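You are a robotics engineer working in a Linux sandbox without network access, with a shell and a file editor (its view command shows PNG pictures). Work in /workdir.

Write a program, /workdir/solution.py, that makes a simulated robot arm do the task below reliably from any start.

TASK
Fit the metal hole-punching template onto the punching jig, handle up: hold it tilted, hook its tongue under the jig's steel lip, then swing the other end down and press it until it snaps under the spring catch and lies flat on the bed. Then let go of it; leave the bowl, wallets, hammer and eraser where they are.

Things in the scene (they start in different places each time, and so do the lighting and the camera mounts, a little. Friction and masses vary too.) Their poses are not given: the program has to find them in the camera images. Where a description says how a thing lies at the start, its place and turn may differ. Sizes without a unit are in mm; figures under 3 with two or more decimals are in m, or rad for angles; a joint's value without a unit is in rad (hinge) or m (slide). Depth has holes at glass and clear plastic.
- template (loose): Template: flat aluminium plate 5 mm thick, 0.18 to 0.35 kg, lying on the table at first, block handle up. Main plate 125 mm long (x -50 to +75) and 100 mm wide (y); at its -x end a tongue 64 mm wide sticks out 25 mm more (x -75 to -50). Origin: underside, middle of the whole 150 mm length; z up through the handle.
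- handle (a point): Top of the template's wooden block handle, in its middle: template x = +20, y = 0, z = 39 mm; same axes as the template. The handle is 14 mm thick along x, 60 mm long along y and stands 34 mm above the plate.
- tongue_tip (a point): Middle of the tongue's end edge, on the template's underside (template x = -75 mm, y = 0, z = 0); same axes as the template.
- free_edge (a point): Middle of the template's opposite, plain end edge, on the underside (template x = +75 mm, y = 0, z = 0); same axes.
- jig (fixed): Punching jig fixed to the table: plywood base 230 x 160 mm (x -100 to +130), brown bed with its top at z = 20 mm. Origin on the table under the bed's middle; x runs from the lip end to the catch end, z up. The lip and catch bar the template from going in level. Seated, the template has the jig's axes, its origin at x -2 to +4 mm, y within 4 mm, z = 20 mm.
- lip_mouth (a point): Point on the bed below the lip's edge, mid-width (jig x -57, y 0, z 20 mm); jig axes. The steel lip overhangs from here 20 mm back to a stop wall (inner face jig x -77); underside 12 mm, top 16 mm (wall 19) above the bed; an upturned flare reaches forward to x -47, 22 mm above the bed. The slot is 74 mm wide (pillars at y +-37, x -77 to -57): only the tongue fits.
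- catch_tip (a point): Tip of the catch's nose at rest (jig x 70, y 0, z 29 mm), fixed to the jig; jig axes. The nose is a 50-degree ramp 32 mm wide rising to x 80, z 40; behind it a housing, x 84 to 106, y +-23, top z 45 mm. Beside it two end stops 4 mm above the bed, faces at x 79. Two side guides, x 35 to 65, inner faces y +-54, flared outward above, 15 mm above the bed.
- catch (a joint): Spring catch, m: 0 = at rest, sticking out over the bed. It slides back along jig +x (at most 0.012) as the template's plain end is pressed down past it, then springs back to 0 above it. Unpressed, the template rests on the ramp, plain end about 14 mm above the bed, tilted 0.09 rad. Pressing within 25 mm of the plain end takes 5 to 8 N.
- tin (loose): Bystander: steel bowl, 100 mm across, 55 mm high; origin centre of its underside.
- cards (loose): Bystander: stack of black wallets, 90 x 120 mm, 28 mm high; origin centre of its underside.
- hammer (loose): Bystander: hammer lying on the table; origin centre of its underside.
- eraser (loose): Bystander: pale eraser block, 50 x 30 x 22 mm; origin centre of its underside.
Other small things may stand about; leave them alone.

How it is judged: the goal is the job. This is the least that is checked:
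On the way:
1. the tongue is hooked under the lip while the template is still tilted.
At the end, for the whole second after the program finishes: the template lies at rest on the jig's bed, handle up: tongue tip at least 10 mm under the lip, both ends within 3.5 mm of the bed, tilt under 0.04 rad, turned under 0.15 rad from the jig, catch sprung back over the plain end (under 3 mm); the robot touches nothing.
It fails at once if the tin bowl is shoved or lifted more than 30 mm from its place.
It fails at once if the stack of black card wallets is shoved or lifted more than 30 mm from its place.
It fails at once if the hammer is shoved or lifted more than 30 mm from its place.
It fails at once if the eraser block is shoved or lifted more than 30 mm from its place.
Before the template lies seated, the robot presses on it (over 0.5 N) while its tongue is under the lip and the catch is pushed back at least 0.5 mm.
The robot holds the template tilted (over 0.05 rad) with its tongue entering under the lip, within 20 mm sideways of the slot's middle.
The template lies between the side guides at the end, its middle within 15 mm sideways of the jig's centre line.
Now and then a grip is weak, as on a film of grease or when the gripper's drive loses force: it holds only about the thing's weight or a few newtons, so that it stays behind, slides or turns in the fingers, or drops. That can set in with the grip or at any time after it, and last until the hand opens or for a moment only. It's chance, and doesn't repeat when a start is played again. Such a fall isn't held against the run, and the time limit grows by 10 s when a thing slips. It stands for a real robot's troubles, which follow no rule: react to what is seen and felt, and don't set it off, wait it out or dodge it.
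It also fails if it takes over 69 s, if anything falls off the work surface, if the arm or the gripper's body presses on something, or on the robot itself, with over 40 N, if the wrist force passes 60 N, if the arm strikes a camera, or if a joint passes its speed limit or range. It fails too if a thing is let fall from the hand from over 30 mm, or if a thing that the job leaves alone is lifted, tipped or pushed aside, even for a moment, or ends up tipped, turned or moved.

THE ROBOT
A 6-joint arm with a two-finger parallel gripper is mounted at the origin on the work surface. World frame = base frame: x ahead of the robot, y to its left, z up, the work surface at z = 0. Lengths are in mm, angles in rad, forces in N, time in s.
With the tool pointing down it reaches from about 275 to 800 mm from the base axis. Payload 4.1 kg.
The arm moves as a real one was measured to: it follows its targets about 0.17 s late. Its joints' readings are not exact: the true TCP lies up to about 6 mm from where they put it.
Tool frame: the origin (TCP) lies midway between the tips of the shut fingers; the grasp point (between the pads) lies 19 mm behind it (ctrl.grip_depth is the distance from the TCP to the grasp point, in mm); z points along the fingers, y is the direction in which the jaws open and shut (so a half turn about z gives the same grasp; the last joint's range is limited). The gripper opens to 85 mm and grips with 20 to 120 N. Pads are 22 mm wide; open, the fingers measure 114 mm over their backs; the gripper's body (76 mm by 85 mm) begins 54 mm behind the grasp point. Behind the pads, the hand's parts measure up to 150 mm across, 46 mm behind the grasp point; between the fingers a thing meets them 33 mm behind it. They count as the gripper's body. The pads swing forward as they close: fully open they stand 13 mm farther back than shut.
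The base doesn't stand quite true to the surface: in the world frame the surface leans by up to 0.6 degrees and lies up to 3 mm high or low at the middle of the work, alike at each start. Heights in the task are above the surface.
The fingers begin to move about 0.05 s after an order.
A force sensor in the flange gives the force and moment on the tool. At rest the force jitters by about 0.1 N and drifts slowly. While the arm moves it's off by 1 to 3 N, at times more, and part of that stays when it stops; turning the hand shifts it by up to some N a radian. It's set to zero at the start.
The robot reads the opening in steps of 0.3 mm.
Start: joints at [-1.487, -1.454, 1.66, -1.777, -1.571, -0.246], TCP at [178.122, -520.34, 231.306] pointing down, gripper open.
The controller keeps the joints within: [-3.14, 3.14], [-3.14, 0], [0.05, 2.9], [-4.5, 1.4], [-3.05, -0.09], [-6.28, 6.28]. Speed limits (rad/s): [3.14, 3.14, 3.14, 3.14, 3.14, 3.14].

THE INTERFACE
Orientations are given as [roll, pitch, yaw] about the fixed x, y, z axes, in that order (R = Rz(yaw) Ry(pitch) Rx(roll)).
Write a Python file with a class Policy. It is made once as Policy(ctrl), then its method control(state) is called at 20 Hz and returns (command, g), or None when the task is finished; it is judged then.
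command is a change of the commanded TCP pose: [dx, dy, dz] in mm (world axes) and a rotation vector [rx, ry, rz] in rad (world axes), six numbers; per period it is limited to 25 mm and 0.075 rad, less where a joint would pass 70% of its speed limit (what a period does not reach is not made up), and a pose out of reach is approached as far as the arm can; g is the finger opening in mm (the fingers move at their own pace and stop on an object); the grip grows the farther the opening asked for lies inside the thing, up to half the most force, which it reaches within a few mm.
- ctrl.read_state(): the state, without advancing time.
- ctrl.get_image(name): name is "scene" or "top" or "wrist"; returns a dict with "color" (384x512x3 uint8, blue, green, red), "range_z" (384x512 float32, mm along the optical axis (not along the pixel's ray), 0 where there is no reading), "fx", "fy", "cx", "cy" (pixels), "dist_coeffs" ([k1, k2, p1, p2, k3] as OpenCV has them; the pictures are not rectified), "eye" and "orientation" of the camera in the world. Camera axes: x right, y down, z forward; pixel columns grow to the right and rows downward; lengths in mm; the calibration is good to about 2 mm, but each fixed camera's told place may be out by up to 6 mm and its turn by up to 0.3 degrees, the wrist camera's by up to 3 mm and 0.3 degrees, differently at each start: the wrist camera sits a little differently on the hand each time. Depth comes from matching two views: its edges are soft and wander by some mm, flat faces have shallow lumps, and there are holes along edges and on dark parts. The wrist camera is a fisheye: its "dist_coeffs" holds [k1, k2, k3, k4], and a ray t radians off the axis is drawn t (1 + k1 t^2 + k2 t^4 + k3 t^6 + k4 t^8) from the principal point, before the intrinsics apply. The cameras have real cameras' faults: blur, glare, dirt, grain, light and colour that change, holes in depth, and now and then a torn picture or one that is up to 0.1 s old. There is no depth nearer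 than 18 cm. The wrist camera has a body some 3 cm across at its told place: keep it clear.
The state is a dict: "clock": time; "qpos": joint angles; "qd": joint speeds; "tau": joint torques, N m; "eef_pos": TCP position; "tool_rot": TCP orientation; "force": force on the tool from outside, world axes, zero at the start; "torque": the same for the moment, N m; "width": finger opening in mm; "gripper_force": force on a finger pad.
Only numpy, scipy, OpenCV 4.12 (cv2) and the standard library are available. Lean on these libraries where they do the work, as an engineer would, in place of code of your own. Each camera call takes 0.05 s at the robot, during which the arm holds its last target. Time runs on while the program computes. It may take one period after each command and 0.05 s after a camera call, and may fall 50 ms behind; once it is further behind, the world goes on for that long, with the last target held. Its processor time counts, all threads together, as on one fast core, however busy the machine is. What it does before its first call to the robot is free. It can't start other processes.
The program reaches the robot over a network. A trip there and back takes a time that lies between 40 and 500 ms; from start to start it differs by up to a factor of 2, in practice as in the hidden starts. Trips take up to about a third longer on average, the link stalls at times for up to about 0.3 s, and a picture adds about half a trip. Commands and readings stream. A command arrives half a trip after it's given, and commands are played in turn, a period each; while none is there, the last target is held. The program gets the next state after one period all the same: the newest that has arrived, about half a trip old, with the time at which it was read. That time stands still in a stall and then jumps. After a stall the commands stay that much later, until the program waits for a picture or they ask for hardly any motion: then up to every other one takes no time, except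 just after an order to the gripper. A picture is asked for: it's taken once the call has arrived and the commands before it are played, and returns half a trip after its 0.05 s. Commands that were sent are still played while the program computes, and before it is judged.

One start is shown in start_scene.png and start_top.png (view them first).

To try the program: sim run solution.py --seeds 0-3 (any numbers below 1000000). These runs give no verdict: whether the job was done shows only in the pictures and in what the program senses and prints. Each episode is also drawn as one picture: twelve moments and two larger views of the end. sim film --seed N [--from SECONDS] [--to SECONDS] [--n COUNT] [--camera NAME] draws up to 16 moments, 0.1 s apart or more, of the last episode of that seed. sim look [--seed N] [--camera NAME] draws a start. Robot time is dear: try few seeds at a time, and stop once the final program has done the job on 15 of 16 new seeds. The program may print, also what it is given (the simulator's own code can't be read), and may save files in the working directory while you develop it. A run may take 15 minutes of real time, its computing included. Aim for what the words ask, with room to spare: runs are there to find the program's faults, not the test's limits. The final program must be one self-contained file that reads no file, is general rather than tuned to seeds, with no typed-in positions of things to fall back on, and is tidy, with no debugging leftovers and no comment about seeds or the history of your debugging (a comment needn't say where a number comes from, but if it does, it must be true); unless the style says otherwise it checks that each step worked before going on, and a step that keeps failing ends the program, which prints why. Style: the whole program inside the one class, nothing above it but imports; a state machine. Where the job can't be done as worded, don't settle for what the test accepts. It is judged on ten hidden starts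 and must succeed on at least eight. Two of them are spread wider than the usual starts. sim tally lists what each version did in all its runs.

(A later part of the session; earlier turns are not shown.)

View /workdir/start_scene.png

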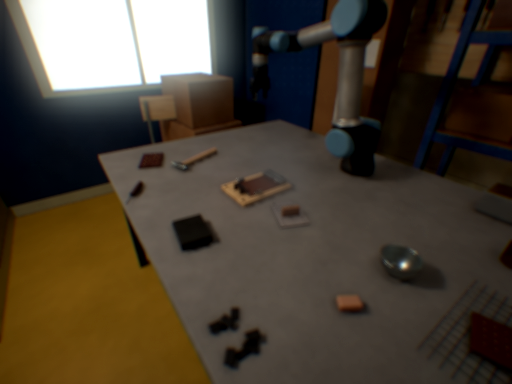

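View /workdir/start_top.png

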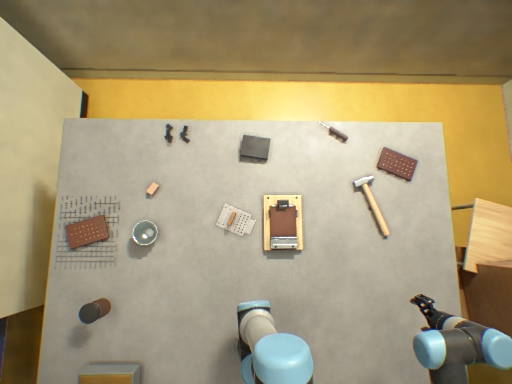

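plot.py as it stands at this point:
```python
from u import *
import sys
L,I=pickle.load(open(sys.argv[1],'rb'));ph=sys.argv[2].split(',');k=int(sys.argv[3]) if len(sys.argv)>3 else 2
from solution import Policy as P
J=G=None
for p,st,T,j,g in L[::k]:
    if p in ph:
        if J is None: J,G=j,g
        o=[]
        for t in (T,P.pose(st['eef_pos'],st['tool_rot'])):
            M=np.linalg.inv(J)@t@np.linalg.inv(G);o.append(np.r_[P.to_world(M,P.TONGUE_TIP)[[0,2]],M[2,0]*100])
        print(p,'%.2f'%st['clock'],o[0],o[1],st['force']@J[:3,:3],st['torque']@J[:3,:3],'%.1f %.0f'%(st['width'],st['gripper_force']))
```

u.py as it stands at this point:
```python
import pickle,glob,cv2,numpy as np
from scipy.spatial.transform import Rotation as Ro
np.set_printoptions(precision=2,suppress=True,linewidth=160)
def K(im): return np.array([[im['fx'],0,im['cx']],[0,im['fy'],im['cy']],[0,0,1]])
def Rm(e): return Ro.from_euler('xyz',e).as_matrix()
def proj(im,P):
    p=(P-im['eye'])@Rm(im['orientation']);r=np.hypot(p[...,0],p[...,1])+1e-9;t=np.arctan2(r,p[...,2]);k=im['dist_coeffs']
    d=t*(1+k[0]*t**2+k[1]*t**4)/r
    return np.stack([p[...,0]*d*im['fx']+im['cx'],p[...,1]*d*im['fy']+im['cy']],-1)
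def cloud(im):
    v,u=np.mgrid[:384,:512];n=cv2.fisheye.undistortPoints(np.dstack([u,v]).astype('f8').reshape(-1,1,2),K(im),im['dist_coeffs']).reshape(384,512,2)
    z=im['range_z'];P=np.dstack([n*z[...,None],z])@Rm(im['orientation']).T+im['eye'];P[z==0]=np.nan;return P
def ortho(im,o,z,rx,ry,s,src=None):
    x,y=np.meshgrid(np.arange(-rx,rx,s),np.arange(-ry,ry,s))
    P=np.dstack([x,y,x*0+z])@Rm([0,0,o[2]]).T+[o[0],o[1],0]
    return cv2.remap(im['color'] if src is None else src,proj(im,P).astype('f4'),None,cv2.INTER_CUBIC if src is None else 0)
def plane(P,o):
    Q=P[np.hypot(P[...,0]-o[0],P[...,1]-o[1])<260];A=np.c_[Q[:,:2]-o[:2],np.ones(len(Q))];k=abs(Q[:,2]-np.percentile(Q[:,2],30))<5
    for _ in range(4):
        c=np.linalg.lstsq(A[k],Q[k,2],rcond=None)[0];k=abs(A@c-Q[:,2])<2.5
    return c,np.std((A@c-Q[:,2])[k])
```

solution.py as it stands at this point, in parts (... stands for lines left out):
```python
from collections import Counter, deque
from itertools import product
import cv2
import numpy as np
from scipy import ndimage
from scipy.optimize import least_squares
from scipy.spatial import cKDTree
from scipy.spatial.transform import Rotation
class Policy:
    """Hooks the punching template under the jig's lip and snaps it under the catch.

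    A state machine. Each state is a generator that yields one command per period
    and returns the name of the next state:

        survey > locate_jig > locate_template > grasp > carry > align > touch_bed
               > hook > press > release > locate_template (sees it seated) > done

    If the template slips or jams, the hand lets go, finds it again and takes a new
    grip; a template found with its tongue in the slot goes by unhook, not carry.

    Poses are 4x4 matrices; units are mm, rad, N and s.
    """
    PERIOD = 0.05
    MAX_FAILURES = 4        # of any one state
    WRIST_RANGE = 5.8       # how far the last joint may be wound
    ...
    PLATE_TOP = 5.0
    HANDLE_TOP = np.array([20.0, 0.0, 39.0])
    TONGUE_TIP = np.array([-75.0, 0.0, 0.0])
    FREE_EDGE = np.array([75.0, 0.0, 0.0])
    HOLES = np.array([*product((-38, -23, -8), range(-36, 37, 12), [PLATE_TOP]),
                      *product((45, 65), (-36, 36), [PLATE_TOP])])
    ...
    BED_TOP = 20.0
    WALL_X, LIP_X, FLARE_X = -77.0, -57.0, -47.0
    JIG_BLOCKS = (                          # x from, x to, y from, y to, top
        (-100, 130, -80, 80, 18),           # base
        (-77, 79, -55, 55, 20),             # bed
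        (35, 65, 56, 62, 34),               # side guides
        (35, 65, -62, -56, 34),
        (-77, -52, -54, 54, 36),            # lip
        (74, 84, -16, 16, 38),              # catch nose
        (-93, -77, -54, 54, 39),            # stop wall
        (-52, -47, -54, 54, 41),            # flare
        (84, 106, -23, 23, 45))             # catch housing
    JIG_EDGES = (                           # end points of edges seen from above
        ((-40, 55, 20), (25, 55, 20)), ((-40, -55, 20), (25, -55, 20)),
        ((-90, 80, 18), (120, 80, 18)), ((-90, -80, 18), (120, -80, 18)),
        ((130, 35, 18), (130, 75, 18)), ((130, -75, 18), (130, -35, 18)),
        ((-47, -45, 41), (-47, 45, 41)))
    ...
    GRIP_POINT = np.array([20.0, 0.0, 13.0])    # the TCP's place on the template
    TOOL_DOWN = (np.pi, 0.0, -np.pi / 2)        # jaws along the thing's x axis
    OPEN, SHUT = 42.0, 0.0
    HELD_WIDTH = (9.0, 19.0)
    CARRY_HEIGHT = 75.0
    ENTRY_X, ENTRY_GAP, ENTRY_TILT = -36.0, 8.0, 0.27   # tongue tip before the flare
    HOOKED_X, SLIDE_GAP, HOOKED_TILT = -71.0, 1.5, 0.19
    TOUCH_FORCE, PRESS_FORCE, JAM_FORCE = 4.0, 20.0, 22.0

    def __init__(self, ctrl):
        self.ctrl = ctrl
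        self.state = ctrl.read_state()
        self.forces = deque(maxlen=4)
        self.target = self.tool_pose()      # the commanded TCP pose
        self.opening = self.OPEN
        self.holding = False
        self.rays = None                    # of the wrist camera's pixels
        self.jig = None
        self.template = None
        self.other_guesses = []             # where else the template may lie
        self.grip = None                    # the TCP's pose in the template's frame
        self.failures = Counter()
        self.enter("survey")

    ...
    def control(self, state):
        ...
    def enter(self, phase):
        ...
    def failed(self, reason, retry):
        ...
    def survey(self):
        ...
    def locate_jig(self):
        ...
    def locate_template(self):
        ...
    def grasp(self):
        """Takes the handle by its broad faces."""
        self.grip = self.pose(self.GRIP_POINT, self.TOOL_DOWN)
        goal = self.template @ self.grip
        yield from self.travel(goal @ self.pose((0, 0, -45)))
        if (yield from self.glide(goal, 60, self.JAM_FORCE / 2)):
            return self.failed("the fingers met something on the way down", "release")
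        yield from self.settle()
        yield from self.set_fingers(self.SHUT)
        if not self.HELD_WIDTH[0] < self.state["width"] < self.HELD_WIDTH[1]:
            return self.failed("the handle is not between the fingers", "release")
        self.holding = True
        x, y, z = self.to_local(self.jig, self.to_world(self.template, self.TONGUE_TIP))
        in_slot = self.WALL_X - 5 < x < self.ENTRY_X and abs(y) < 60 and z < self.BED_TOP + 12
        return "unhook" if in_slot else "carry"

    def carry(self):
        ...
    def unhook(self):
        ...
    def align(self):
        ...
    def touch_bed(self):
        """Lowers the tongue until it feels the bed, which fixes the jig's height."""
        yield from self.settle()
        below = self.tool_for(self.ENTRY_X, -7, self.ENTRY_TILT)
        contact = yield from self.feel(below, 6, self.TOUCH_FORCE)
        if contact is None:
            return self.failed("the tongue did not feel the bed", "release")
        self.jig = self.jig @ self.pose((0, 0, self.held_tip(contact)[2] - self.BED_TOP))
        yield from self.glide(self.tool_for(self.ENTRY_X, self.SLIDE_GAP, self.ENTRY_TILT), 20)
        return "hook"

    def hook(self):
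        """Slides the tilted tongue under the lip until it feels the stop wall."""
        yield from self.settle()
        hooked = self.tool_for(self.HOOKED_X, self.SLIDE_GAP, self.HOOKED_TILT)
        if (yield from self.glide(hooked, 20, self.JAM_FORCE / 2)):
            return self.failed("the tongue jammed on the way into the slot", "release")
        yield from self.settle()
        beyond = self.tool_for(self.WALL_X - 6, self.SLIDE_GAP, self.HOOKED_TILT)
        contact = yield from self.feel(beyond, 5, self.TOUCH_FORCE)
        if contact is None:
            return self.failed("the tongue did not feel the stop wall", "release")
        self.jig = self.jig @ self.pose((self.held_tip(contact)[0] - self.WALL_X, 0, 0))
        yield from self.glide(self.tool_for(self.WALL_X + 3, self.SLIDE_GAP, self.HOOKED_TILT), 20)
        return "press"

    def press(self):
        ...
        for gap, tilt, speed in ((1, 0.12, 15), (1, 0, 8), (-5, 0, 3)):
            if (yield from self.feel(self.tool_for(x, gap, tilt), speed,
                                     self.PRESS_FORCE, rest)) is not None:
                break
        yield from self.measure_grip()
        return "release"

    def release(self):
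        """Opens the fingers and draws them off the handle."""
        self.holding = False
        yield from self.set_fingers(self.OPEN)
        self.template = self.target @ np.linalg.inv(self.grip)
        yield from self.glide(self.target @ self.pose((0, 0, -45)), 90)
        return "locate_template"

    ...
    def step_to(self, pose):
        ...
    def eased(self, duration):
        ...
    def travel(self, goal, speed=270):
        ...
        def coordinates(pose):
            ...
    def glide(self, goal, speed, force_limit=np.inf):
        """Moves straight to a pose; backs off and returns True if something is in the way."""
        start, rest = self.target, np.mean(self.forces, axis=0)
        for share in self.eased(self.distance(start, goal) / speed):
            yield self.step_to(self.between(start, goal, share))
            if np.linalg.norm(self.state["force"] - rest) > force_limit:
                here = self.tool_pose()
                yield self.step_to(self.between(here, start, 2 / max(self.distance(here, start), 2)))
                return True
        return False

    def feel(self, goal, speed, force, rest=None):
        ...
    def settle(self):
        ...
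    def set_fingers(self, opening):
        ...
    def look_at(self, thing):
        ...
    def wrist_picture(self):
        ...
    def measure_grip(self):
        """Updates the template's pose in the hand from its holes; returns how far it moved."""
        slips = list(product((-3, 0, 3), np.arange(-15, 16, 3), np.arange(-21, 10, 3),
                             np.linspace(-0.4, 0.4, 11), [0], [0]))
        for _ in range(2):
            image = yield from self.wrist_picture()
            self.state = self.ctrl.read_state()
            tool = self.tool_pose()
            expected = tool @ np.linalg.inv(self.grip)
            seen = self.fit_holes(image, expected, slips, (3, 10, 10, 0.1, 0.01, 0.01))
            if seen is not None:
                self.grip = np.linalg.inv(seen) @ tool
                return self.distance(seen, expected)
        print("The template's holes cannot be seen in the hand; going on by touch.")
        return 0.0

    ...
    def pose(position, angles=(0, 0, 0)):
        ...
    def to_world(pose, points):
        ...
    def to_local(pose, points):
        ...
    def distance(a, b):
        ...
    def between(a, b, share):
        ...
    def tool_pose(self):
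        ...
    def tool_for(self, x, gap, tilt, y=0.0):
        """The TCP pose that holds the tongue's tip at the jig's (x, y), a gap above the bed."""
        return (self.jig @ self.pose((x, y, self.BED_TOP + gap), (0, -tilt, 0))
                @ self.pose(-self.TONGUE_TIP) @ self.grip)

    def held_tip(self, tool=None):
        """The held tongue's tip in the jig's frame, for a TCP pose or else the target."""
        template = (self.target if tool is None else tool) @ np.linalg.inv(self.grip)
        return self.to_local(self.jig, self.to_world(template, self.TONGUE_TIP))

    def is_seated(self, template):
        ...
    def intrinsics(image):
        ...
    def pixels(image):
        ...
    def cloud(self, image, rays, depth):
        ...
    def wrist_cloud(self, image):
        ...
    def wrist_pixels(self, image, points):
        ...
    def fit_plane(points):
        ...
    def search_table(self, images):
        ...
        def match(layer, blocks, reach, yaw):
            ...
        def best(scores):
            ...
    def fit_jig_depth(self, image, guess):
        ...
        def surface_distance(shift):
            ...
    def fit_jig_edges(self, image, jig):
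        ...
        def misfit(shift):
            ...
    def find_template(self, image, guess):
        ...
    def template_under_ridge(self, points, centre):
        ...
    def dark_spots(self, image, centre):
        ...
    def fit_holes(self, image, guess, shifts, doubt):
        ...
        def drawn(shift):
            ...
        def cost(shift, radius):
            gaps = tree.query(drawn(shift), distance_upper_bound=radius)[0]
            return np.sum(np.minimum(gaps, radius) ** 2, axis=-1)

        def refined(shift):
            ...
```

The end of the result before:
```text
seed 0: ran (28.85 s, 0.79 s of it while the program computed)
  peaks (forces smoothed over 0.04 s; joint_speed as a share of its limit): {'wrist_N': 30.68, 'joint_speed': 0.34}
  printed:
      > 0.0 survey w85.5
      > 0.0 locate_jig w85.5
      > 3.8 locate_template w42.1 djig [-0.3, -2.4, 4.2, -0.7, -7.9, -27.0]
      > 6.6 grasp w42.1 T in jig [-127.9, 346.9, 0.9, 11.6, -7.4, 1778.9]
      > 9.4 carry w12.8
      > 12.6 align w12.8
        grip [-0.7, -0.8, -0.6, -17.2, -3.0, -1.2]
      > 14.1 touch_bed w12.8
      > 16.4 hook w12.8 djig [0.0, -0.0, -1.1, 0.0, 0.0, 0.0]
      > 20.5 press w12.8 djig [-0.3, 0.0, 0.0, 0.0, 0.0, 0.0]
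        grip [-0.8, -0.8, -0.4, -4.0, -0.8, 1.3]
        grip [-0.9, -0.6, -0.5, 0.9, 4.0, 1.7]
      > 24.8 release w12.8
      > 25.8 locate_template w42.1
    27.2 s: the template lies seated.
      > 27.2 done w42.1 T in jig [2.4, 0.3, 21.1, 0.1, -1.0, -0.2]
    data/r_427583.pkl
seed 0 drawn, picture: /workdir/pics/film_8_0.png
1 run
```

```bash
cd /workdir; python3 plot.py data/r_427583.pkl touch_bed,hook,press,release 1 | awk 'NR>20 && (NR%2==0 || /press/)'; cat > w.py <<'E'
from u import *
import sys
R=[]
for f in sys.argv[1:]:
    L,I=pickle.load(open(f,'rb'))
    R+=[cv2.putText(cv2.resize(i[1]['color'][100:280,160:380],None,fx=2.3,fy=2.3,interpolation=cv2.INTER_CUBIC),'%s %.1f'%(i[0],i[2]['clock']),(5,20),0,.6,(0,0,255),2) for i in I[3:]]
while len(R)%3:R.append(R[0]*0)
cv2.imwrite('m.png',np.vstack([np.hstack(R[i:i+3]) for i in range(0,len(R),3)]))
E
python3 w.py data/r_427583.pkl
```

View /workdir/m.png

View /workdir/pics/film_8_0.png

```text
touch_bed 15.17 [-36.    23.2   26.67] [-36.24  24.97  26.59] [ 3.73 -1.37 -1.31] [-0.08  0.48 -0.02] 12.8 60
touch_bed 15.26 [-36.    22.6   26.67] [-36.24  24.42  26.59] [ 4.17 -1.43 -1.3 ] [-0.08  0.46 -0.02] 12.8 60
touch_bed 15.38 [-36.    22.    26.67] [-36.24  23.72  26.59] [ 4.59 -1.53 -1.65] [-0.09  0.46 -0.01] 12.8 60
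touch_bed 15.47 [-36.    21.4   26.67] [-36.24  23.17  26.59] [ 4.24 -1.39 -1.83] [-0.08  0.45 -0.01] 12.8 60
touch_bed 15.57 [-36.    20.8   26.67] [-36.25  22.56  26.59] [ 4.59 -1.5  -1.78] [-0.08  0.46 -0.02] 12.8 60
touch_bed 15.68 [-36.    20.2   26.67] [-36.24  21.91  26.59] [ 5.33 -0.94 -1.75] [-0.06  0.46 -0.  ] 12.8 60
touch_bed 15.78 [-36.    19.6   26.67] [-36.24  21.32  26.59] [ 4.79 -0.52 -2.19] [-0.04  0.45  0.01] 12.8 60
touch_bed 15.87 [-36.    19.    26.67] [-36.24  20.77  26.59] [ 4.28 -0.46 -1.74] [-0.06  0.45 -0.  ] 12.8 60
touch_bed 15.97 [-36.    18.4   26.67] [-36.25  20.12  26.59] [ 4.03  0.05 -1.78] [-0.04  0.44  0.  ] 12.8 60
touch_bed 16.07 [-36.    17.8   26.67] [-36.24  19.57  26.59] [ 4.61 -0.51 -1.28] [-0.05  0.45  0.01] 12.8 60
touch_bed 16.18 [-36.    17.2   26.67] [-36.08  19.1   26.64] [4.32 0.03 1.83] [ 0.02  0.48 -0.  ] 12.8 60
touch_bed 16.27 [-36.01  19.12  26.67] [-35.93  18.71  26.7 ] [4.43 0.35 4.79] [ 0.11  0.52 -0.01] 12.8 61
touch_bed 16.37 [-36.    20.18  26.67] [-35.78  18.36  26.74] [4.05 0.19 7.26] [ 0.14  0.57 -0.03] 12.8 61
hook 16.40 [-36.    20.4   26.67] [-35.73  18.24  26.76] [3.96 0.22 7.66] [ 0.16  0.54 -0.02] 12.8 61
hook 16.57 [-36.    20.4   26.67] [-36.01  18.99  26.67] [ 3.95 -0.23  1.55] [-0.03  0.65 -0.01] 12.8 60
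hook 16.68 [-36.    20.4   26.67] [-36.16  19.48  26.62] [ 4.12 -0.47 -1.26] [-0.08  0.5   0.01] 12.8 60
hook 16.77 [-36.08  20.4   26.66] [-36.23  19.87  26.6 ] [ 4.18 -0.49 -2.18] [-0.06  0.45 -0.  ] 12.8 60
hook 16.88 [-36.71  20.4   26.52] [-36.23  20.05  26.6 ] [ 4.36 -0.34 -2.28] [-0.04  0.46  0.01] 12.8 60
hook 16.98 [-37.96  20.4   26.24] [-36.25  20.1   26.59] [ 4.37 -0.77 -2.27] [-0.05  0.46 -0.  ] 12.8 60
hook 17.07 [-39.77  20.39  25.85] [-36.39  20.12  26.56] [ 4.57 -0.76 -2.15] [-0.05  0.46 -0.01] 12.8 60
hook 17.17 [-42.08  20.39  25.34] [-36.94  20.11  26.44] [ 4.44 -0.8  -1.85] [-0.07  0.45 -0.  ] 12.8 60
hook 17.27 [-44.8   20.38  24.74] [-38.12  20.12  26.18] [ 5.11 -0.99 -2.22] [-0.07  0.43 -0.01] 12.8 60
hook 17.38 [-47.84  20.38  24.07] [-39.78  20.11  25.82] [ 5.05 -1.54 -2.31] [-0.08  0.42 -0.02] 12.8 60
hook 17.47 [-51.08  20.37  23.35] [-41.75  20.1   25.38] [ 4.98 -2.34 -2.33] [-0.1   0.43 -0.04] 12.8 60
hook 17.57 [-54.4   20.37  22.61] [-44.54  20.11  24.77] [ 4.27 -1.06 -3.17] [-0.07  0.41 -0.  ] 12.8 60
hook 17.68 [-57.69  20.38  21.88] [-47.46  20.11  24.13] [ 4.08 -1.   -2.5 ] [-0.06  0.39 -0.01] 12.8 60
hook 17.77 [-60.83  20.38  21.18] [-50.6   20.11  23.43] [ 4.29 -0.21 -2.21] [-0.04  0.39  0.  ] 12.8 60
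hook 17.87 [-63.7   20.38  20.53] [-53.59  20.12  22.77] [ 4.79 -0.68 -2.3 ] [-0.05  0.36  0.01] 12.8 60
hook 17.98 [-66.2   20.39  19.97] [-57.11  20.11  21.98] [ 4.57 -0.91 -1.27] [-0.08  0.32 -0.02] 12.8 60
hook 18.06 [-68.24  20.39  19.51] [-59.73  20.12  21.4 ] [ 5.06 -0.47 -1.85] [-0.05  0.31  0.  ] 12.8 60
hook 18.17 [-69.76  20.4   19.17] [-62.9   20.13  20.69] [ 5.05 -0.53 -2.78] [-0.06  0.31 -0.01] 12.8 60
hook 18.27 [-70.69  20.4   18.96] [-65.68  20.14  20.06] [ 4.89 -1.13 -2.48] [-0.06  0.29 -0.01] 12.8 60
hook 18.38 [-71.    20.4   18.89] [-67.8   20.15  19.59] [ 4.76 -1.09 -1.65] [-0.07  0.27 -0.  ] 12.8 60
hook 18.38 [-71.    20.4   18.89] [-67.8   20.15  19.59] [ 4.76 -1.09 -1.65] [-0.07  0.27 -0.  ] 12.8 60
hook 18.57 [-71.    20.4   18.89] [-70.46  20.16  18.99] [ 5.   -0.95 -1.18] [-0.06  0.26 -0.01] 12.8 60
hook 18.68 [-71.25  20.4   18.89] [-70.95  20.17  18.87] [ 4.91 -0.65 -2.  ] [-0.07  0.25 -0.  ] 12.8 60
hook 18.77 [-71.75  20.4   18.89] [-71.14  20.17  18.83] [ 4.45 -0.91 -2.37] [-0.06  0.27  0.  ] 12.8 60
hook 18.88 [-72.25  20.4   18.89] [-71.22  20.17  18.82] [ 4.69 -1.02 -2.38] [-0.07  0.24 -0.01] 12.8 60
hook 18.98 [-72.75  20.4   18.89] [-71.48  20.16  18.81] [ 4.71 -1.36 -2.43] [-0.07  0.25 -0.01] 12.8 60
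hook 19.07 [-73.25  20.4   18.89] [-71.89  20.16  18.81] [ 5.36 -1.51 -2.39] [-0.07  0.24 -0.01] 12.8 60
hook 19.18 [-73.75  20.4   18.89] [-72.37  20.16  18.81] [ 4.78 -0.42 -2.31] [-0.03  0.26  0.01] 12.8 60
hook 19.27 [-74.25  20.4   18.89] [-72.86  20.16  18.81] [ 4.84 -0.56 -2.37] [-0.05  0.25 -0.01] 12.8 60
hook 19.37 [-74.75  20.4   18.89] [-73.32  20.16  18.81] [ 4.37 -1.24 -2.89] [-0.07  0.27 -0.01] 12.8 60
hook 19.46 [-75.25  20.4   18.89] [-73.75  20.17  18.81] [ 4.68 -0.77 -2.41] [-0.06  0.26  0.01] 12.8 60
hook 19.57 [-75.75  20.4   18.89] [-74.32  20.16  18.81] [ 5.38 -0.16 -2.23] [-0.04  0.23  0.01] 12.8 60
hook 19.68 [-76.25  20.4   18.89] [-74.82  20.16  18.81] [ 4.86 -0.36 -2.09] [-0.04  0.24  0.01] 12.8 60
hook 19.77 [-76.75  20.4   18.89] [-75.31  20.16  18.81] [ 4.82 -0.47 -1.84] [-0.04  0.24  0.01] 12.8 60
hook 19.88 [-77.25  20.4   18.89] [-75.81  20.16  18.81] [ 4.54 -0.77 -2.14] [-0.06  0.25  0.01] 12.8 60
hook 19.98 [-77.75  20.4   18.89] [-76.31  20.16  18.81] [ 4.89 -0.86 -1.89] [-0.06  0.25  0.01] 12.8 60
hook 20.07 [-78.25  20.4   18.89] [-76.81  20.16  18.81] [ 4.91  0.   -1.87] [-0.04  0.26  0.  ] 12.8 60
hook 20.18 [-78.75  20.4   18.89] [-77.15  20.24  18.86] [ 7.58 -0.35 -1.49] [-0.08 -0.44 -0.05] 12.8 60
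hook 20.27 [-77.33  20.37  18.94] [-77.33  20.37  18.94] [ 9.86 -0.71 -2.35] [-0.14 -1.23 -0.11] 12.8 60
hook 20.38 [-75.83  20.39  18.91] [-77.52  20.54  19.04] [13.16 -1.54 -2.41] [-0.18 -2.16 -0.16] 12.8 60
hook 20.46 [-74.33  20.4   18.89] [-77.65  20.66  19.12] [15.17 -1.25 -2.69] [-0.18 -2.73 -0.19] 12.8 60
press 20.52 [-74.33  20.4   18.89] [-77.49  20.62  19.1 ] [12.41 -1.1  -2.76] [-0.11 -1.83 -0.15] 12.8 60
press 20.57 [-74.33  20.4   18.89] [-77.34  20.51  19.04] [ 9.52 -0.7  -2.94] [-0.05 -1.07 -0.11] 12.8 60
press 20.62 [-74.33  20.4   18.89] [-77.09  20.33  18.92] [ 5.89 -0.35 -2.64] [-0.01  0.04 -0.  ] 12.8 60
press 20.68 [-74.33  20.4   18.89] [-76.45  20.19  18.84] [ 5.18 -0.66 -2.84] [-0.06  0.27 -0.  ] 12.8 60
press 20.73 [-74.33  20.4   18.89] [-75.75  20.16  18.83] [ 4.71 -0.26 -2.46] [-0.05  0.22  0.02] 12.8 60
press 20.77 [-74.33  20.4   18.89] [-75.32  20.16  18.82] [ 4.43 -0.48 -1.84] [-0.06  0.24 -0.01] 12.8 60
press 20.82 [-74.33  20.4   18.89] [-74.94  20.16  18.82] [ 4.41 -1.   -1.69] [-0.06  0.24  0.01] 12.8 60
press 20.88 [-74.33  20.4   18.89] [-74.76  20.16  18.82] [ 4.52 -0.98 -1.78] [-0.06  0.26 -0.  ] 12.8 60
press 20.93 [-74.33  20.31  18.22] [-74.68  20.16  18.81] [ 4.04 -0.73 -2.29] [-0.06  0.26 -0.01] 12.8 60
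press 21.25 [-74.34  20.23  17.55] [-74.55  20.16  18.81] [ 4.2  -0.77 -2.18] [-0.06  0.27  0.  ] 12.8 60
press 21.30 [-74.33  20.14  16.88] [-74.55  20.16  18.81] [ 4.11 -0.45 -2.02] [-0.06  0.29  0.  ] 12.8 60
press 21.34 [-74.33  20.06  16.22] [-74.55  20.16  18.81] [ 4.21 -0.83 -1.95] [-0.05  0.27  0.  ] 12.8 60
press 21.40 [-74.32  19.97  15.55] [-74.6   20.15  18.74] [ 4.17 -0.32 -1.81] [-0.04  0.28  0.  ] 12.8 60
press 21.44 [-74.3   19.89  14.88] [-74.61  20.13  18.55] [ 3.69 -0.21 -2.01] [-0.03  0.3   0.01] 12.8 60
press 21.50 [-74.28  19.81  14.2 ] [-74.6   20.08  18.1 ] [ 4.05 -0.32 -2.63] [-0.04  0.27 -0.  ] 12.8 60
press 21.55 [-74.26  19.73  13.53] [-74.59  20.02  17.59] [ 3.73 -0.23 -2.51] [-0.03  0.25 -0.01] 12.8 60
press 21.58 [-74.23  19.66  12.86] [-74.58  19.97  17.21] [ 4.25 -0.61 -2.78] [-0.04  0.23 -0.01] 12.8 60
press 21.64 [-74.2   19.58  12.19] [-74.56  19.87  16.5 ] [ 4.24 -0.16 -3.08] [-0.04  0.23  0.01] 12.8 60
press 21.69 [-74.22  19.57  11.79] [-74.54  19.79  15.87] [ 3.91 -0.67 -2.  ] [-0.05  0.21  0.  ] 12.8 60
press 21.73 [-74.25  19.57  11.39] [-74.52  19.72  15.33] [ 4.38 -0.18 -2.21] [-0.05  0.21  0.  ] 12.8 60
press 21.80 [-74.27  19.56  11.  ] [-74.48  19.63  14.45] [ 4.61 -0.2  -1.42] [-0.04  0.21  0.02] 12.8 60
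press 21.84 [-74.28  19.56  10.6 ] [-74.46  19.58  13.9 ] [ 4.48 -0.32 -1.04] [-0.06  0.22 -0.  ] 12.8 60
press 21.90 [-74.3   19.56  10.2 ] [-74.42  19.51  13.15] [ 4.31 -1.   -0.75] [-0.08  0.21  0.01] 12.8 60
press 21.95 [-74.32  19.55   9.8 ] [-74.39  19.47  12.58] [ 3.95 -0.85 -0.9 ] [-0.08  0.24  0.01] 12.8 60
press 22.00 [-74.33  19.55   9.4 ] [-74.39  19.44  12.08] [ 3.64 -0.87 -0.38] [-0.07  0.26  0.01] 12.8 60
press 22.05 [-74.34  19.55   9.01] [-74.38  19.44  11.62] [ 3.74 -0.88 -0.17] [-0.06  0.24  0.02] 12.8 60
press 22.10 [-74.36  19.54   8.61] [-74.39  19.45  11.19] [ 4.13 -1.16 -0.12] [-0.05  0.19  0.02] 12.8 60
press 22.15 [-74.36  19.54   8.21] [-74.39  19.44  10.78] [ 4.07 -0.75 -0.77] [-0.05  0.19  0.02] 12.8 60
press 22.15 [-74.37  19.54   7.81] [-74.39  19.44  10.78] [ 4.07 -0.75 -0.77] [-0.05  0.19  0.02] 12.8 60
press 22.15 [-74.38  19.54   7.41] [-74.39  19.44  10.78] [ 4.07 -0.75 -0.77] [-0.05  0.19  0.02] 12.8 60
press 22.15 [-74.38  19.54   7.01] [-74.39  19.44  10.78] [ 4.07 -0.75 -0.77] [-0.05  0.19  0.02] 12.8 60
press 22.34 [-74.39  19.54   6.61] [-74.45  19.66   9.27] [ 0.29 -0.17  3.69] [ 0.04  0.94 -0.  ] 12.8 61
press 22.38 [-74.39  19.54   6.21] [-74.45  19.67   9.03] [ 0.02 -0.03  4.07] [ 0.08  0.97 -0.01] 12.8 61
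press 22.44 [-74.39  19.54   5.82] [-74.45  19.67   8.83] [0.06 0.01 4.08] [ 0.06  0.95 -0.02] 12.8 61
press 22.50 [-74.39  19.54   5.42] [-74.47  19.68   8.66] [ 0.12 -0.17  4.21] [ 0.05  0.93 -0.01] 12.8 61
press 22.55 [-74.39  19.54   5.02] [-74.48  19.7    8.44] [-0.06 -0.63  3.7 ] [ 0.03  0.93 -0.02] 12.8 61
press 22.59 [-74.38  19.54   4.62] [-74.5   19.7    8.21] [-0.22 -0.69  4.63] [ 0.02  0.95 -0.  ] 12.8 61
press 22.64 [-74.38  19.54   4.22] [-74.5   19.71   7.88] [-0.48 -1.01  4.08] [ 0.02  0.99 -0.02] 12.8 61
press 22.70 [-74.37  19.54   3.82] [-74.5   19.72   7.47] [-0.14 -0.56  3.93] [ 0.03  0.99 -0.01] 12.8 61
press 22.75 [-74.36  19.54   3.42] [-74.5   19.72   7.09] [-0.14 -0.35  4.14] [ 0.05  1.   -0.01] 12.8 61
press 22.80 [-74.35  19.55   3.02] [-74.51  19.73   6.71] [-0.43  0.21  4.61] [ 0.06  1.03 -0.  ] 12.8 61
press 22.85 [-74.34  19.55   2.62] [-74.51  19.74   6.31] [-0.7   0.05  5.  ] [ 0.06  1.08 -0.01] 12.8 61
press 22.89 [-74.33  19.55   2.22] [-74.51  19.74   5.98] [-0.68  0.47  5.45] [ 0.06  1.07 -0.  ] 12.8 61
press 22.93 [-74.31  19.55   1.82] [-74.54  19.73   5.64] [-2.26 -0.45 -1.74] [-0.12  1.73 -0.02] 12.8 60
press 23.00 [-74.3   19.56   1.42] [-75.    19.34   4.96] [-0.44 -1.74  1.11] [-0.05  1.44 -0.02] 12.8 60
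press 23.05 [-74.28  19.56   1.02] [-74.99  19.33   4.56] [-1.1  -1.9   1.36] [-0.05  1.54 -0.02] 12.8 60
press 23.10 [-74.26  19.56   0.62] [-74.98  19.33   4.16] [-0.85 -1.26  0.97] [-0.04  1.54 -0.02] 12.8 60
press 23.15 [-74.24  19.57   0.22] [-74.98  19.33   3.76] [-0.82 -0.92  0.26] [-0.01  1.57 -0.03] 12.8 60
press 23.19 [-74.24  19.42   0.22] [-74.98  19.34   3.43] [-2.01 -0.96  0.39] [ 0.01  1.63 -0.  ] 12.8 60
press 23.25 [-74.24  19.27   0.22] [-75.14  19.2    2.9 ] [-0.56 -0.97 -5.58] [-0.02  1.56 -0.01] 12.8 60
press 23.30 [-74.24  19.12   0.22] [-75.29  19.     2.45] [-0.2  -0.5  -3.77] [-0.01  1.62  0.01] 12.8 60
press 23.35 [-74.24  18.97   0.22] [-75.27  18.99   2.05] [ 2.67 -0.1  -1.25] [0.04 0.79 0.  ] 12.8 60
press 23.40 [-74.24  18.82   0.22] [-74.84  19.16   1.77] [ 3.65 -0.71 -1.59] [0.01 0.43 0.  ] 12.8 60
press 23.45 [-74.24  18.67   0.22] [-74.58  19.33   1.45] [ 3.46 -0.64 -0.03] [ 0.01  0.21 -0.01] 12.8 60
press 23.50 [-74.24  18.52   0.22] [-74.43  19.43   1.09] [ 3.85 -0.35 -0.79] [0.01 0.1  0.  ] 12.8 60
press 23.55 [-74.24  18.37   0.22] [-74.39  19.44   0.75] [ 4.29 -0.63 -0.08] [0.01 0.15 0.  ] 12.8 60
press 23.60 [-74.24  18.22   0.22] [-74.37  19.39   0.52] [ 4.5 -1.  -0.1] [ 0.01  0.22 -0.  ] 12.8 60
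press 23.64 [-74.24  18.07   0.22] [-74.33  19.36   0.41] [ 3.7  -1.52  2.16] [ 0.03  0.25 -0.  ] 12.8 61
press 23.70 [-74.24  17.92   0.22] [-74.19  19.39   0.35] [ 3.05 -1.36  4.78] [ 0.08  0.35 -0.01] 12.8 61
press 23.75 [-74.24  17.77   0.22] [-74.09  19.38   0.33] [ 2.42 -1.15  5.71] [ 0.11  0.42 -0.  ] 12.8 61
press 23.80 [-74.24  17.62   0.22] [-74.01  19.37   0.34] [ 2.61 -1.1   7.54] [ 0.15  0.47 -0.01] 12.8 61
press 23.81 [-74.24  17.47   0.22] [-74.    19.36   0.34] [ 2.45 -1.03  7.73] [ 0.13  0.49 -0.01] 12.8 61
press 23.88 [-74.24  17.32   0.22] [-73.9   19.32   0.36] [ 2.17 -0.8   9.69] [ 0.19  0.67 -0.01] 12.8 62
press 23.95 [-74.24  17.17   0.22] [-73.81  19.26   0.38] [ 2.04 -0.55 11.57] [0.24 0.79 0.  ] 12.8 62
press 23.99 [-74.24  17.02   0.22] [-73.75  19.22   0.4 ] [ 1.55 -0.6  12.75] [ 0.25  0.86 -0.02] 12.8 62
press 24.04 [-74.24  16.87   0.22] [-73.68  19.18   0.43] [ 1.4  -0.43 13.96] [ 0.29  0.94 -0.  ] 12.8 62
press 24.06 [-74.24  16.72   0.22] [-73.66  19.17   0.43] [ 1.41 -0.56 14.33] [ 0.3   0.97 -0.02] 12.8 63
press 24.06 [-74.24  16.57   0.22] [-73.66  19.17   0.43] [ 1.41 -0.56 14.33] [ 0.3   0.97 -0.02] 12.8 63
press 24.06 [-74.24  16.42   0.22] [-73.66  19.17   0.43] [ 1.41 -0.56 14.33] [ 0.3   0.97 -0.02] 12.8 63
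press 24.06 [-74.24  16.27   0.22] [-73.66  19.17   0.43] [ 1.41 -0.56 14.33] [ 0.3   0.97 -0.02] 12.8 63
press 24.30 [-73.31  18.94   0.56] [-73.31  18.94   0.56] [ 0.8  -0.25 21.75] [ 0.43  1.38 -0.01] 12.8 64
press 24.35 [-73.31  18.94   0.56] [-73.24  18.9    0.58] [ 0.68 -0.02 23.27] [ 0.43  1.44 -0.01] 12.8 64
press 24.40 [-73.31  18.94   0.56] [-73.18  18.86   0.61] [ 0.3  -0.25 24.43] [ 0.45  1.51 -0.03] 12.8 64
release 24.44 [-73.31  18.94   0.56] [-73.14  18.84   0.62] [ 0.   -0.21 25.59] [ 0.47  1.56 -0.04] 12.8 64
release 24.92 [-73.31  18.94   0.56] [-73.08  19.13   0.64] [ 5.1  -1.31  3.5 ] [ 0.02 -0.07  0.01] 12.8 61
release 25.01 [-73.31  18.94   0.56] [-73.21  19.07   0.59] [ 3.94 -1.28 -0.06] [-0.04 -0.13 -0.01] 16.5 0
release 25.10 [-73.31  18.94   0.56] [-73.32  18.95   0.56] [ 4.19 -1.39 -0.22] [-0.03 -0.14 -0.  ] 30.0 0
release 25.22 [-73.32  19.86   0.56] [-73.31  18.95   0.56] [ 4.36 -1.16 -0.2 ] [-0.05 -0.14 -0.  ] 41.8 0
release 25.32 [-73.33  26.71   0.56] [-73.32  18.95   0.56] [ 4.4  -1.04 -0.41] [-0.03 -0.15 -0.  ] 42.1 0
release 25.40 [-73.36  38.24   0.56] [-73.32  18.97   0.55] [ 4.44 -1.33 -0.48] [-0.04 -0.14 -0.01] 42.1 0
release 25.52 [-73.39  50.79   0.56] [-73.45  20.7    0.51] [ 4.19 -1.15 -0.97] [-0.03 -0.12  0.  ] 42.1 0
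release 25.62 [-73.42  60.37   0.56] [-73.48  26.59   0.49] [ 4.89 -0.96 -1.07] [-0.01 -0.14  0.01] 42.1 0
release 25.72 [-73.43  63.94   0.56] [-73.39  35.97   0.52] [ 3.05 -0.59 -0.12] [-0.03 -0.13 -0.  ] 42.1 0
```

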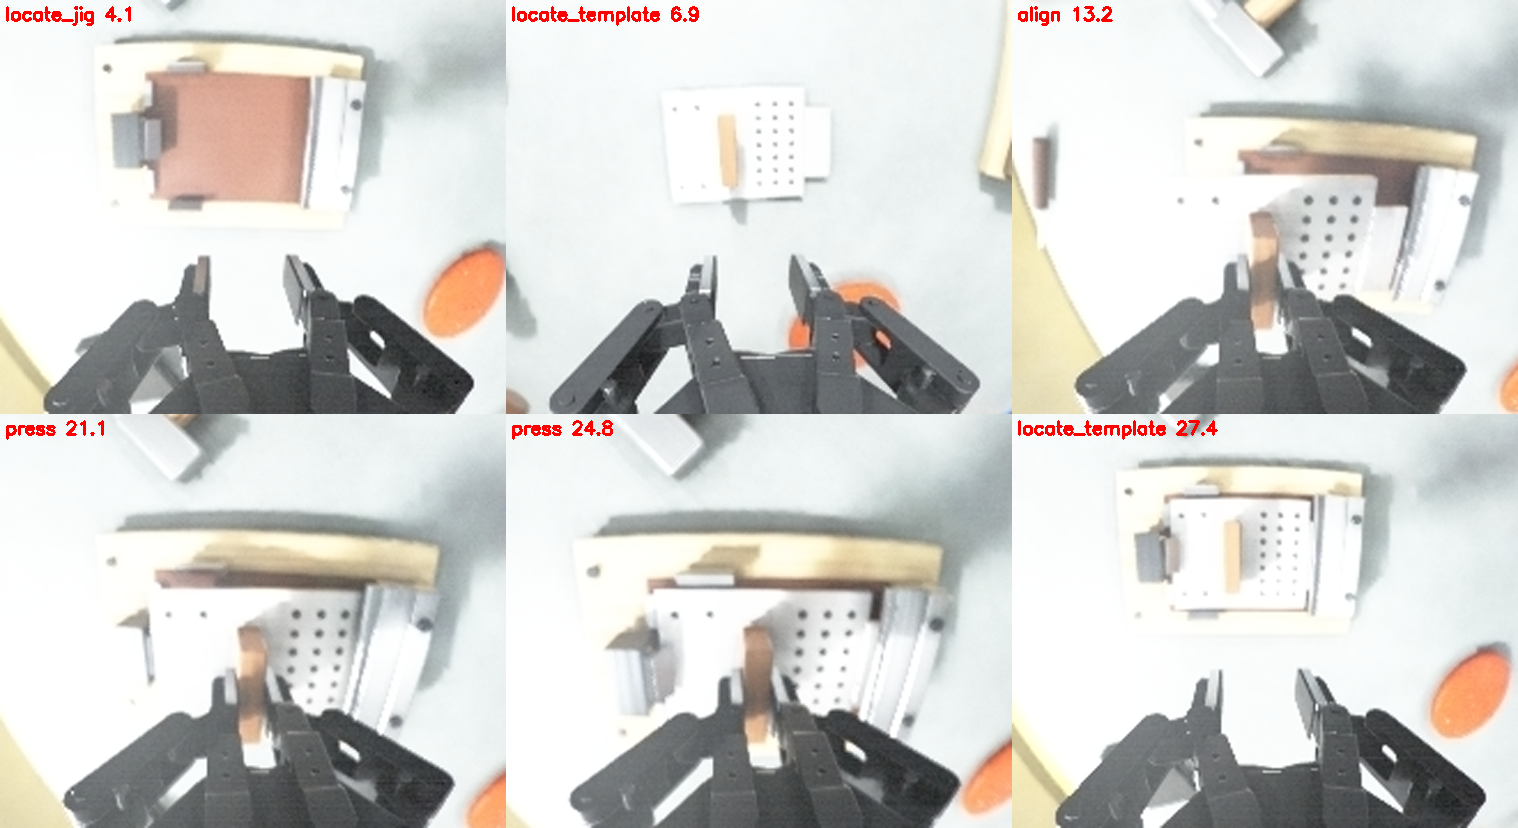

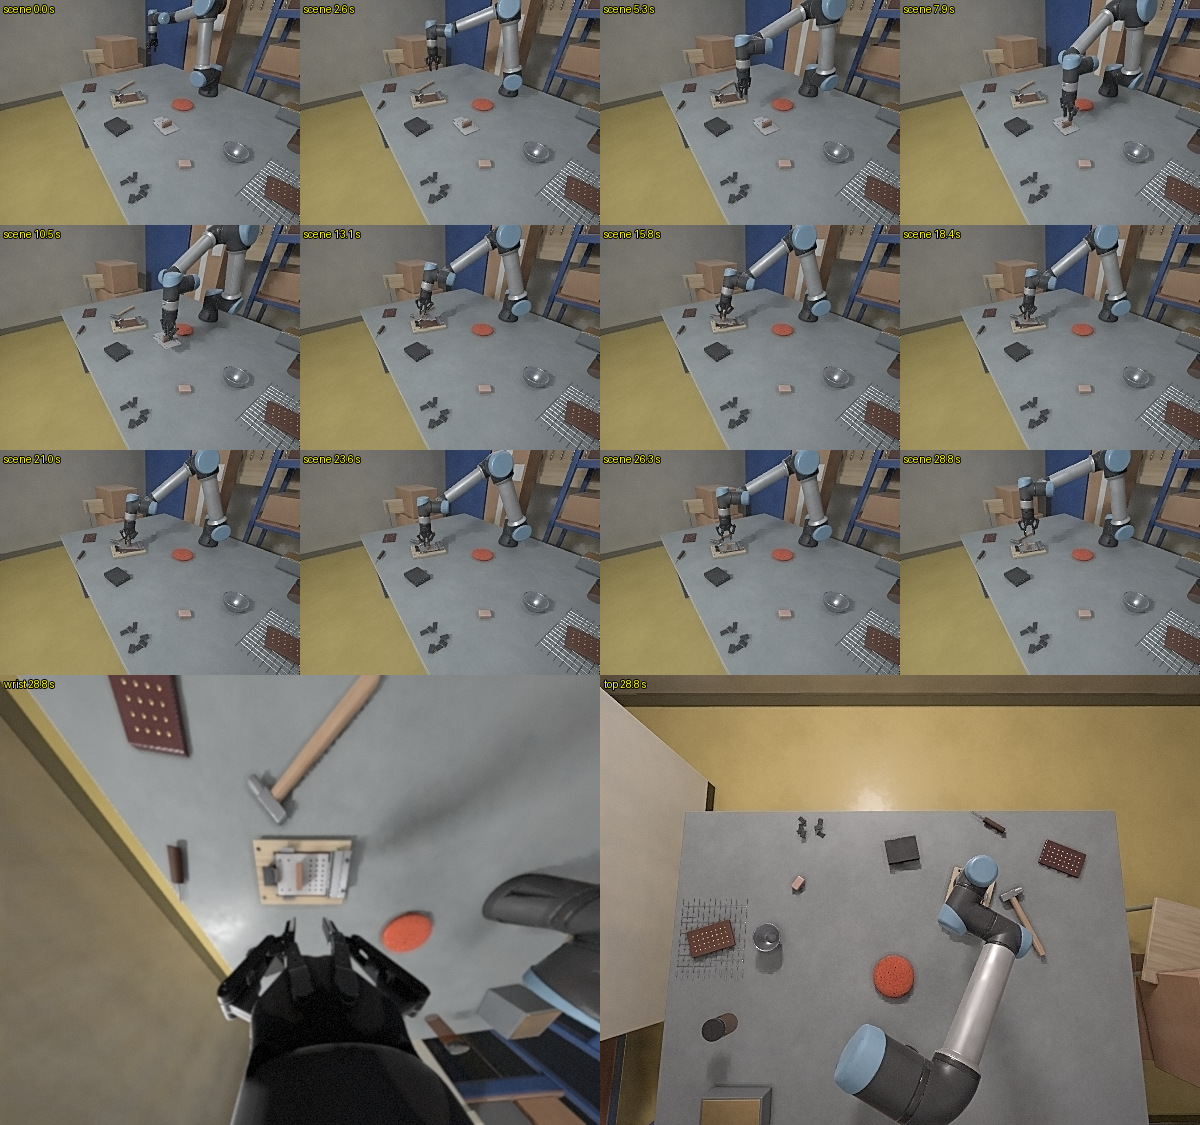

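```bash
cd /workdir; cat > ed.py <<'E'
s=open('solution.py').read()
def r(a,b):
    global s
    assert s.count(a)==1,(s.count(a),a)
    s=s.replace(a,b)
def save(): open('solution.py','w').write(s)
E
python3 - <<'E'
import ed
from ed import r
r("> hook > press > release > locate_template (sees it seated) > done","> hook > swing > press > release > locate_template (sees it seated) > done")
r("        self.jig = None\n","        self.jig = None                     # as seen\n        self.felt_jig = None                # as corrected by touch, for the present grip\n")
r("    TOUCH_FORCE, PRESS_FORCE, JAM_FORCE = 4.0, 20.0, 22.0","    SEATED_X, ABOVE_CATCH_TILT = -74.5, 0.125\n    TOUCH_FORCE, PRESS_FORCE, JAM_FORCE = 4.0, 18.0, 22.0")
r("        goal = self.template @ self.grip\n","        self.felt_jig = self.jig\n        goal = self.template @ self.grip\n")
r("self.jig = self.jig @ self.pose((0, 0, self.held_tip(contact)[2] - self.BED_TOP))","error = self.held_tip(contact)[2] - self.BED_TOP\n        self.felt_jig = self.felt_jig @ self.pose((0, 0, error))")
s=ed.s
a=s.index("        self.jig = self.jig @ self.pose((self.held_tip");b=s.index("    def release")
r(s[a:b],'''        overhang = self.PLATE_TOP * np.sin(self.HOOKED_TILT)    # the top corner touches first
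        error = self.held_tip(contact)[0] - overhang - self.WALL_X
        self.felt_jig = self.felt_jig @ self.pose((error, 0, 0))
        yield from self.glide(self.tool_for(self.SEATED_X, self.SLIDE_GAP, self.HOOKED_TILT), 20)
        return "swing"

    def swing(self):
        """Swings the plain end down about the tongue's tip, to just above the catch."""
        yield from self.measure_grip()
        goal = self.tool_for(self.SEATED_X, self.SLIDE_GAP, self.ABOVE_CATCH_TILT)
        if (yield from self.glide(goal, 12, self.JAM_FORCE / 2)):
            return self.failed("the template met something above the catch", "release")
        return "press"

    def press(self):
        """Presses the plain end past the catch until the bed resists, and checks by sight."""
        rest = np.mean(self.forces, axis=0)
        for gap, speed in ((1, 8), (-5, 3)):
            goal = self.tool_for(self.SEATED_X, gap, 0)
            if (yield from self.feel(goal, speed, self.PRESS_FORCE, rest)) is not None:
                break
        slipped = yield from self.measure_grip()
        if not self.is_seated(self.tool_pose() @ np.linalg.inv(self.grip)):
            return self.failed("the template did not snap in", "press" if slipped else "release")
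        return "release"

''')
r("return (self.jig @ self.pose((x, y","return (self.felt_jig @ self.pose((x, y")
r("        return self.to_local(self.jig, self.to_world(template, self.TONGUE_TIP))","        return self.to_local(self.felt_jig, self.to_world(template, self.TONGUE_TIP))")
r("returns how far it moved.","returns True if it slipped.")
r("                return self.distance(seen, expected)\n","""                slipped = self.distance(seen, expected) > 3
                if slipped:
                    self.felt_jig = self.jig    # what a sliding grip felt cannot be trusted
                return slipped
""")
r("        return 0.0\n","        return False\n")
r("            return np.sum(np.minimum(gaps, radius) ** 2, axis=-1)","""            missed = np.sum(np.minimum(gaps / radius, 1) ** 2, axis=-1)
            return missed + np.linalg.norm(shift[..., :3], axis=-1) / 12    # rows look alike""")
ed.save()
E
sed -i "s/if s.jig is not None and getattr.*/if ph in('hook','swing'): x=' felt %s'%s.v(np.linalg.inv(s.jig)@s.felt_jig)[:3]/" wrap.txt
cat solution.py wrap.txt > dbg.py; sim run dbg.py --seeds 1-6
```

```text
seed 1: ran (29.67 s, 0.86 s of it while the program computed)
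  peaks (forces smoothed over 0.04 s; joint_speed as a share of its limit): {'wrist_N': 19.47, 'joint_speed': 0.55}
  printed:
      > 0.0 survey w85.5
      > 0.0 locate_jig w85.5
      > 5.6 locate_template w42.1
      > 8.6 grasp w42.1 T in jig [-190.6, -353.3, 1.7, 5.5, 9.6, 1390.0]
      > 11.2 carry w12.8
      > 14.4 align w12.8
        grip [2.1, -0.7, 0.9, 19.5, -3.3, 2.8]
      > 16.0 touch_bed w12.8
      > 17.9 hook w12.8 felt [0.0, 0.0, 1.4]
      > 21.7 swing w12.8 felt [-0.3, -0.0, 1.4]
        grip [2.1, -0.8, 0.4, -10.8, 0.2, 3.1]
      > 22.8 press w12.8
        grip [2.1, -1.0, 1.2, 6.3, -4.4, -0.6]
      > 26.0 release w12.8
      > 26.8 locate_template w42.1
    28.1 s: the template lies seated.
      > 28.1 done w42.1 T in jig [1.0, 0.4, 20.1, -0.3, 1.4, -2.3]
    data/r_409259.pkl
seed 2: ran (29.17 s, 0.79 s of it while the program computed)
  peaks (forces smoothed over 0.04 s; joint_speed as a share of its limit): {'wrist_N': 20.66, 'joint_speed': 0.31}
  printed:
      > 0.0 survey w85.5
      > 0.0 locate_jig w85.5
      > 4.2 locate_template w42.1
      > 7.0 grasp w42.1 T in jig [-250.8, 395.0, 0.9, 4.0, -1.7, 1125.2]
      > 9.6 carry w12.8
      > 13.3 align w12.8
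        grip [-0.4, -0.2, -1.7, -3.7, 6.5, 1.8]
      > 14.7 touch_bed w12.8
      > 17.2 hook w12.8 felt [0.0, 0.0, -1.7]
      > 21.1 swing w12.8 felt [0.7, 0.0, -1.7]
        grip [-0.5, -0.2, -1.8, 0.5, 2.8, 2.3]
      > 22.2 press w12.8
        grip [-0.6, -0.1, -1.7, -4.3, 6.0, 1.6]
      > 25.3 release w12.8
      > 26.3 locate_template w42.1
    27.5 s: the template lies seated.
      > 27.5 done w42.1 T in jig [1.4, 0.3, 19.9, 3.5, -2.4, -2.7]
    data/r_420549.pkl
seed 3: ran (31.99 s, 0.78 s of it while the program computed)
  peaks (forces smoothed over 0.04 s; joint_speed as a share of its limit): {'wrist_N': 15.36, 'joint_speed': 0.3}
  printed:
      > 0.0 survey w85.5
      > 0.0 locate_jig w85.5
      > 5.7 locate_template w42.1
      > 9.7 grasp w42.1 T in jig [19.3, -518.8, 2.4, 12.7, -7.8, -2975.0]
      > 12.4 carry w12.8
      > 16.6 align w12.8
        grip [-0.1, -0.6, 0.7, -12.2, 2.5, 0.6]
      > 18.3 touch_bed w12.8
      > 20.4 hook w12.8 felt [0.0, 0.0, 0.7]
      > 24.2 swing w12.8 felt [-0.5, 0.0, 0.7]
        grip [-0.3, -0.6, -0.1, -24.8, 19.1, 4.2]
      > 25.2 press w12.8
        grip [-0.5, -1.2, 1.0, -26.0, 26.8, -1.4]
      > 28.3 release w12.8
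      > 29.2 locate_template w42.1
    30.4 s: the template lies seated.
      > 30.4 done w42.1 T in jig [0.1, 0.4, 20.0, 0.5, -0.3, -7.6]
    data/r_434626.pkl
seed 4: ran (27.45 s, 0.82 s of it while the program computed)
  peaks (forces smoothed over 0.04 s; joint_speed as a share of its limit): {'wrist_N': 8.52, 'joint_speed': 0.35}
  printed:
      > 0.0 survey w85.5
      > 0.0 locate_jig w85.5
      > 4.2 locate_template w42.1
      > 6.0 grasp w42.1 T in jig [-58.9, 170.9, -0.2, 2.1, -0.5, -36.5]
      > 8.7 carry w13.1
      > 10.6 align w13.1
        grip [-0.0, -0.6, 0.2, 18.6, 0.2, 4.5]
      > 12.3 touch_bed w13.1
      > 14.6 hook w13.1 felt [0.0, -0.0, -0.1]
      > 18.4 swing w13.1 felt [0.3, -0.0, -0.1]
        grip [0.1, -0.2, 0.2, 39.6, -1.4, 2.4]
      > 19.7 press w13.1
        grip [-0.1, 0.1, 5.3, 56.3, 2.4, 5.6]
      > 23.7 release w13.4
      > 24.6 locate_template w42.1
    25.8 s: the template lies seated.
      > 25.8 done w42.1 T in jig [1.0, 1.1, 20.0, -2.1, 1.3, 1.9]
    data/r_411811.pkl
seed 5: ran (32.95 s, 0.78 s of it while the program computed)
  peaks (forces smoothed over 0.04 s; joint_speed as a share of its limit): {'wrist_N': 18.17, 'joint_speed': 0.28}
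  printed:
      > 0.0 survey w85.5
      > 0.0 locate_jig w85.5
      > 5.1 locate_template w42.1
      > 7.7 grasp w42.1 T in jig [45.0, -347.9, 0.4, -1.0, -6.9, -1545.8]
      > 10.5 carry w13.7
    11.2 s, carry: the template slipped out of the fingers
      > 11.2 release w5.3
      > 12.1 locate_template w42.1
      > 13.3 grasp w42.1 T in jig [45.2, -346.6, 0.9, -6.7, -4.9, -1548.3]
      > 15.8 carry w12.8
      > 18.6 align w12.8
        grip [-0.2, -0.4, 0.2, 21.9, -7.9, -9.7]
      > 20.1 touch_bed w12.8
      > 22.2 hook w12.8 felt [0.0, -0.0, -0.1]
      > 25.9 swing w12.8 felt [0.9, 0.0, -0.1]
        grip [-0.3, -0.3, -0.1, 22.3, -21.3, -12.5]
      > 26.9 press w12.8
        grip [-0.5, 0.2, -1.4, 28.0, -13.7, -2.3]
      > 29.4 release w12.8
      > 30.3 locate_template w42.1
    31.4 s: the template lies seated.
      > 31.4 done w42.1 T in jig [2.4, 1.3, 20.1, -3.7, 3.6, 7.7]
    data/r_420995.pkl
seed 6: ran (28.46 s, 0.68 s of it while the program computed)
  peaks (forces smoothed over 0.04 s; joint_speed as a share of its limit): {'wrist_N': 19.12, 'joint_speed': 0.35}
  printed:
      > 0.0 survey w85.5
      > 0.0 locate_jig w85.5
      > 3.7 locate_template w42.1
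      > 7.1 grasp w42.1 T in jig [-25.5, 348.7, 0.2, 3.2, -0.1, 2329.4]
      > 9.7 carry w12.8
      > 13.2 align w12.8
        grip [-0.7, -0.7, 0.3, 22.9, -19.6, -0.6]
      > 14.6 touch_bed w12.8
      > 17.3 hook w12.8 felt [0.0, -0.0, -1.5]
      > 21.4 swing w12.8 felt [-0.4, 0.0, -1.5]
        grip [-0.7, -1.0, 0.0, -1.9, -22.9, -0.4]
      > 22.5 press w12.8
        grip [-0.5, -0.8, -0.5, 11.3, -19.0, 2.6]
      > 24.9 release w12.8
      > 25.8 locate_template w42.1
    26.9 s: the template lies seated.
      > 26.9 done w42.1 T in jig [1.6, 0.2, 20.1, 0.2, 1.5, 2.1]
    data/r_447877.pkl
seed 1 drawn, picture: /workdir/pics/film_14_1.png
seed 2 drawn, picture: /workdir/pics/film_14_2.png
seed 3 drawn, picture: /workdir/pics/film_14_3.png
seed 4 drawn, picture: /workdir/pics/film_14_4.png
seed 5 drawn, picture: /workdir/pics/film_14_5.png
seed 6 drawn, picture: /workdir/pics/film_14_6.png
6 run
```

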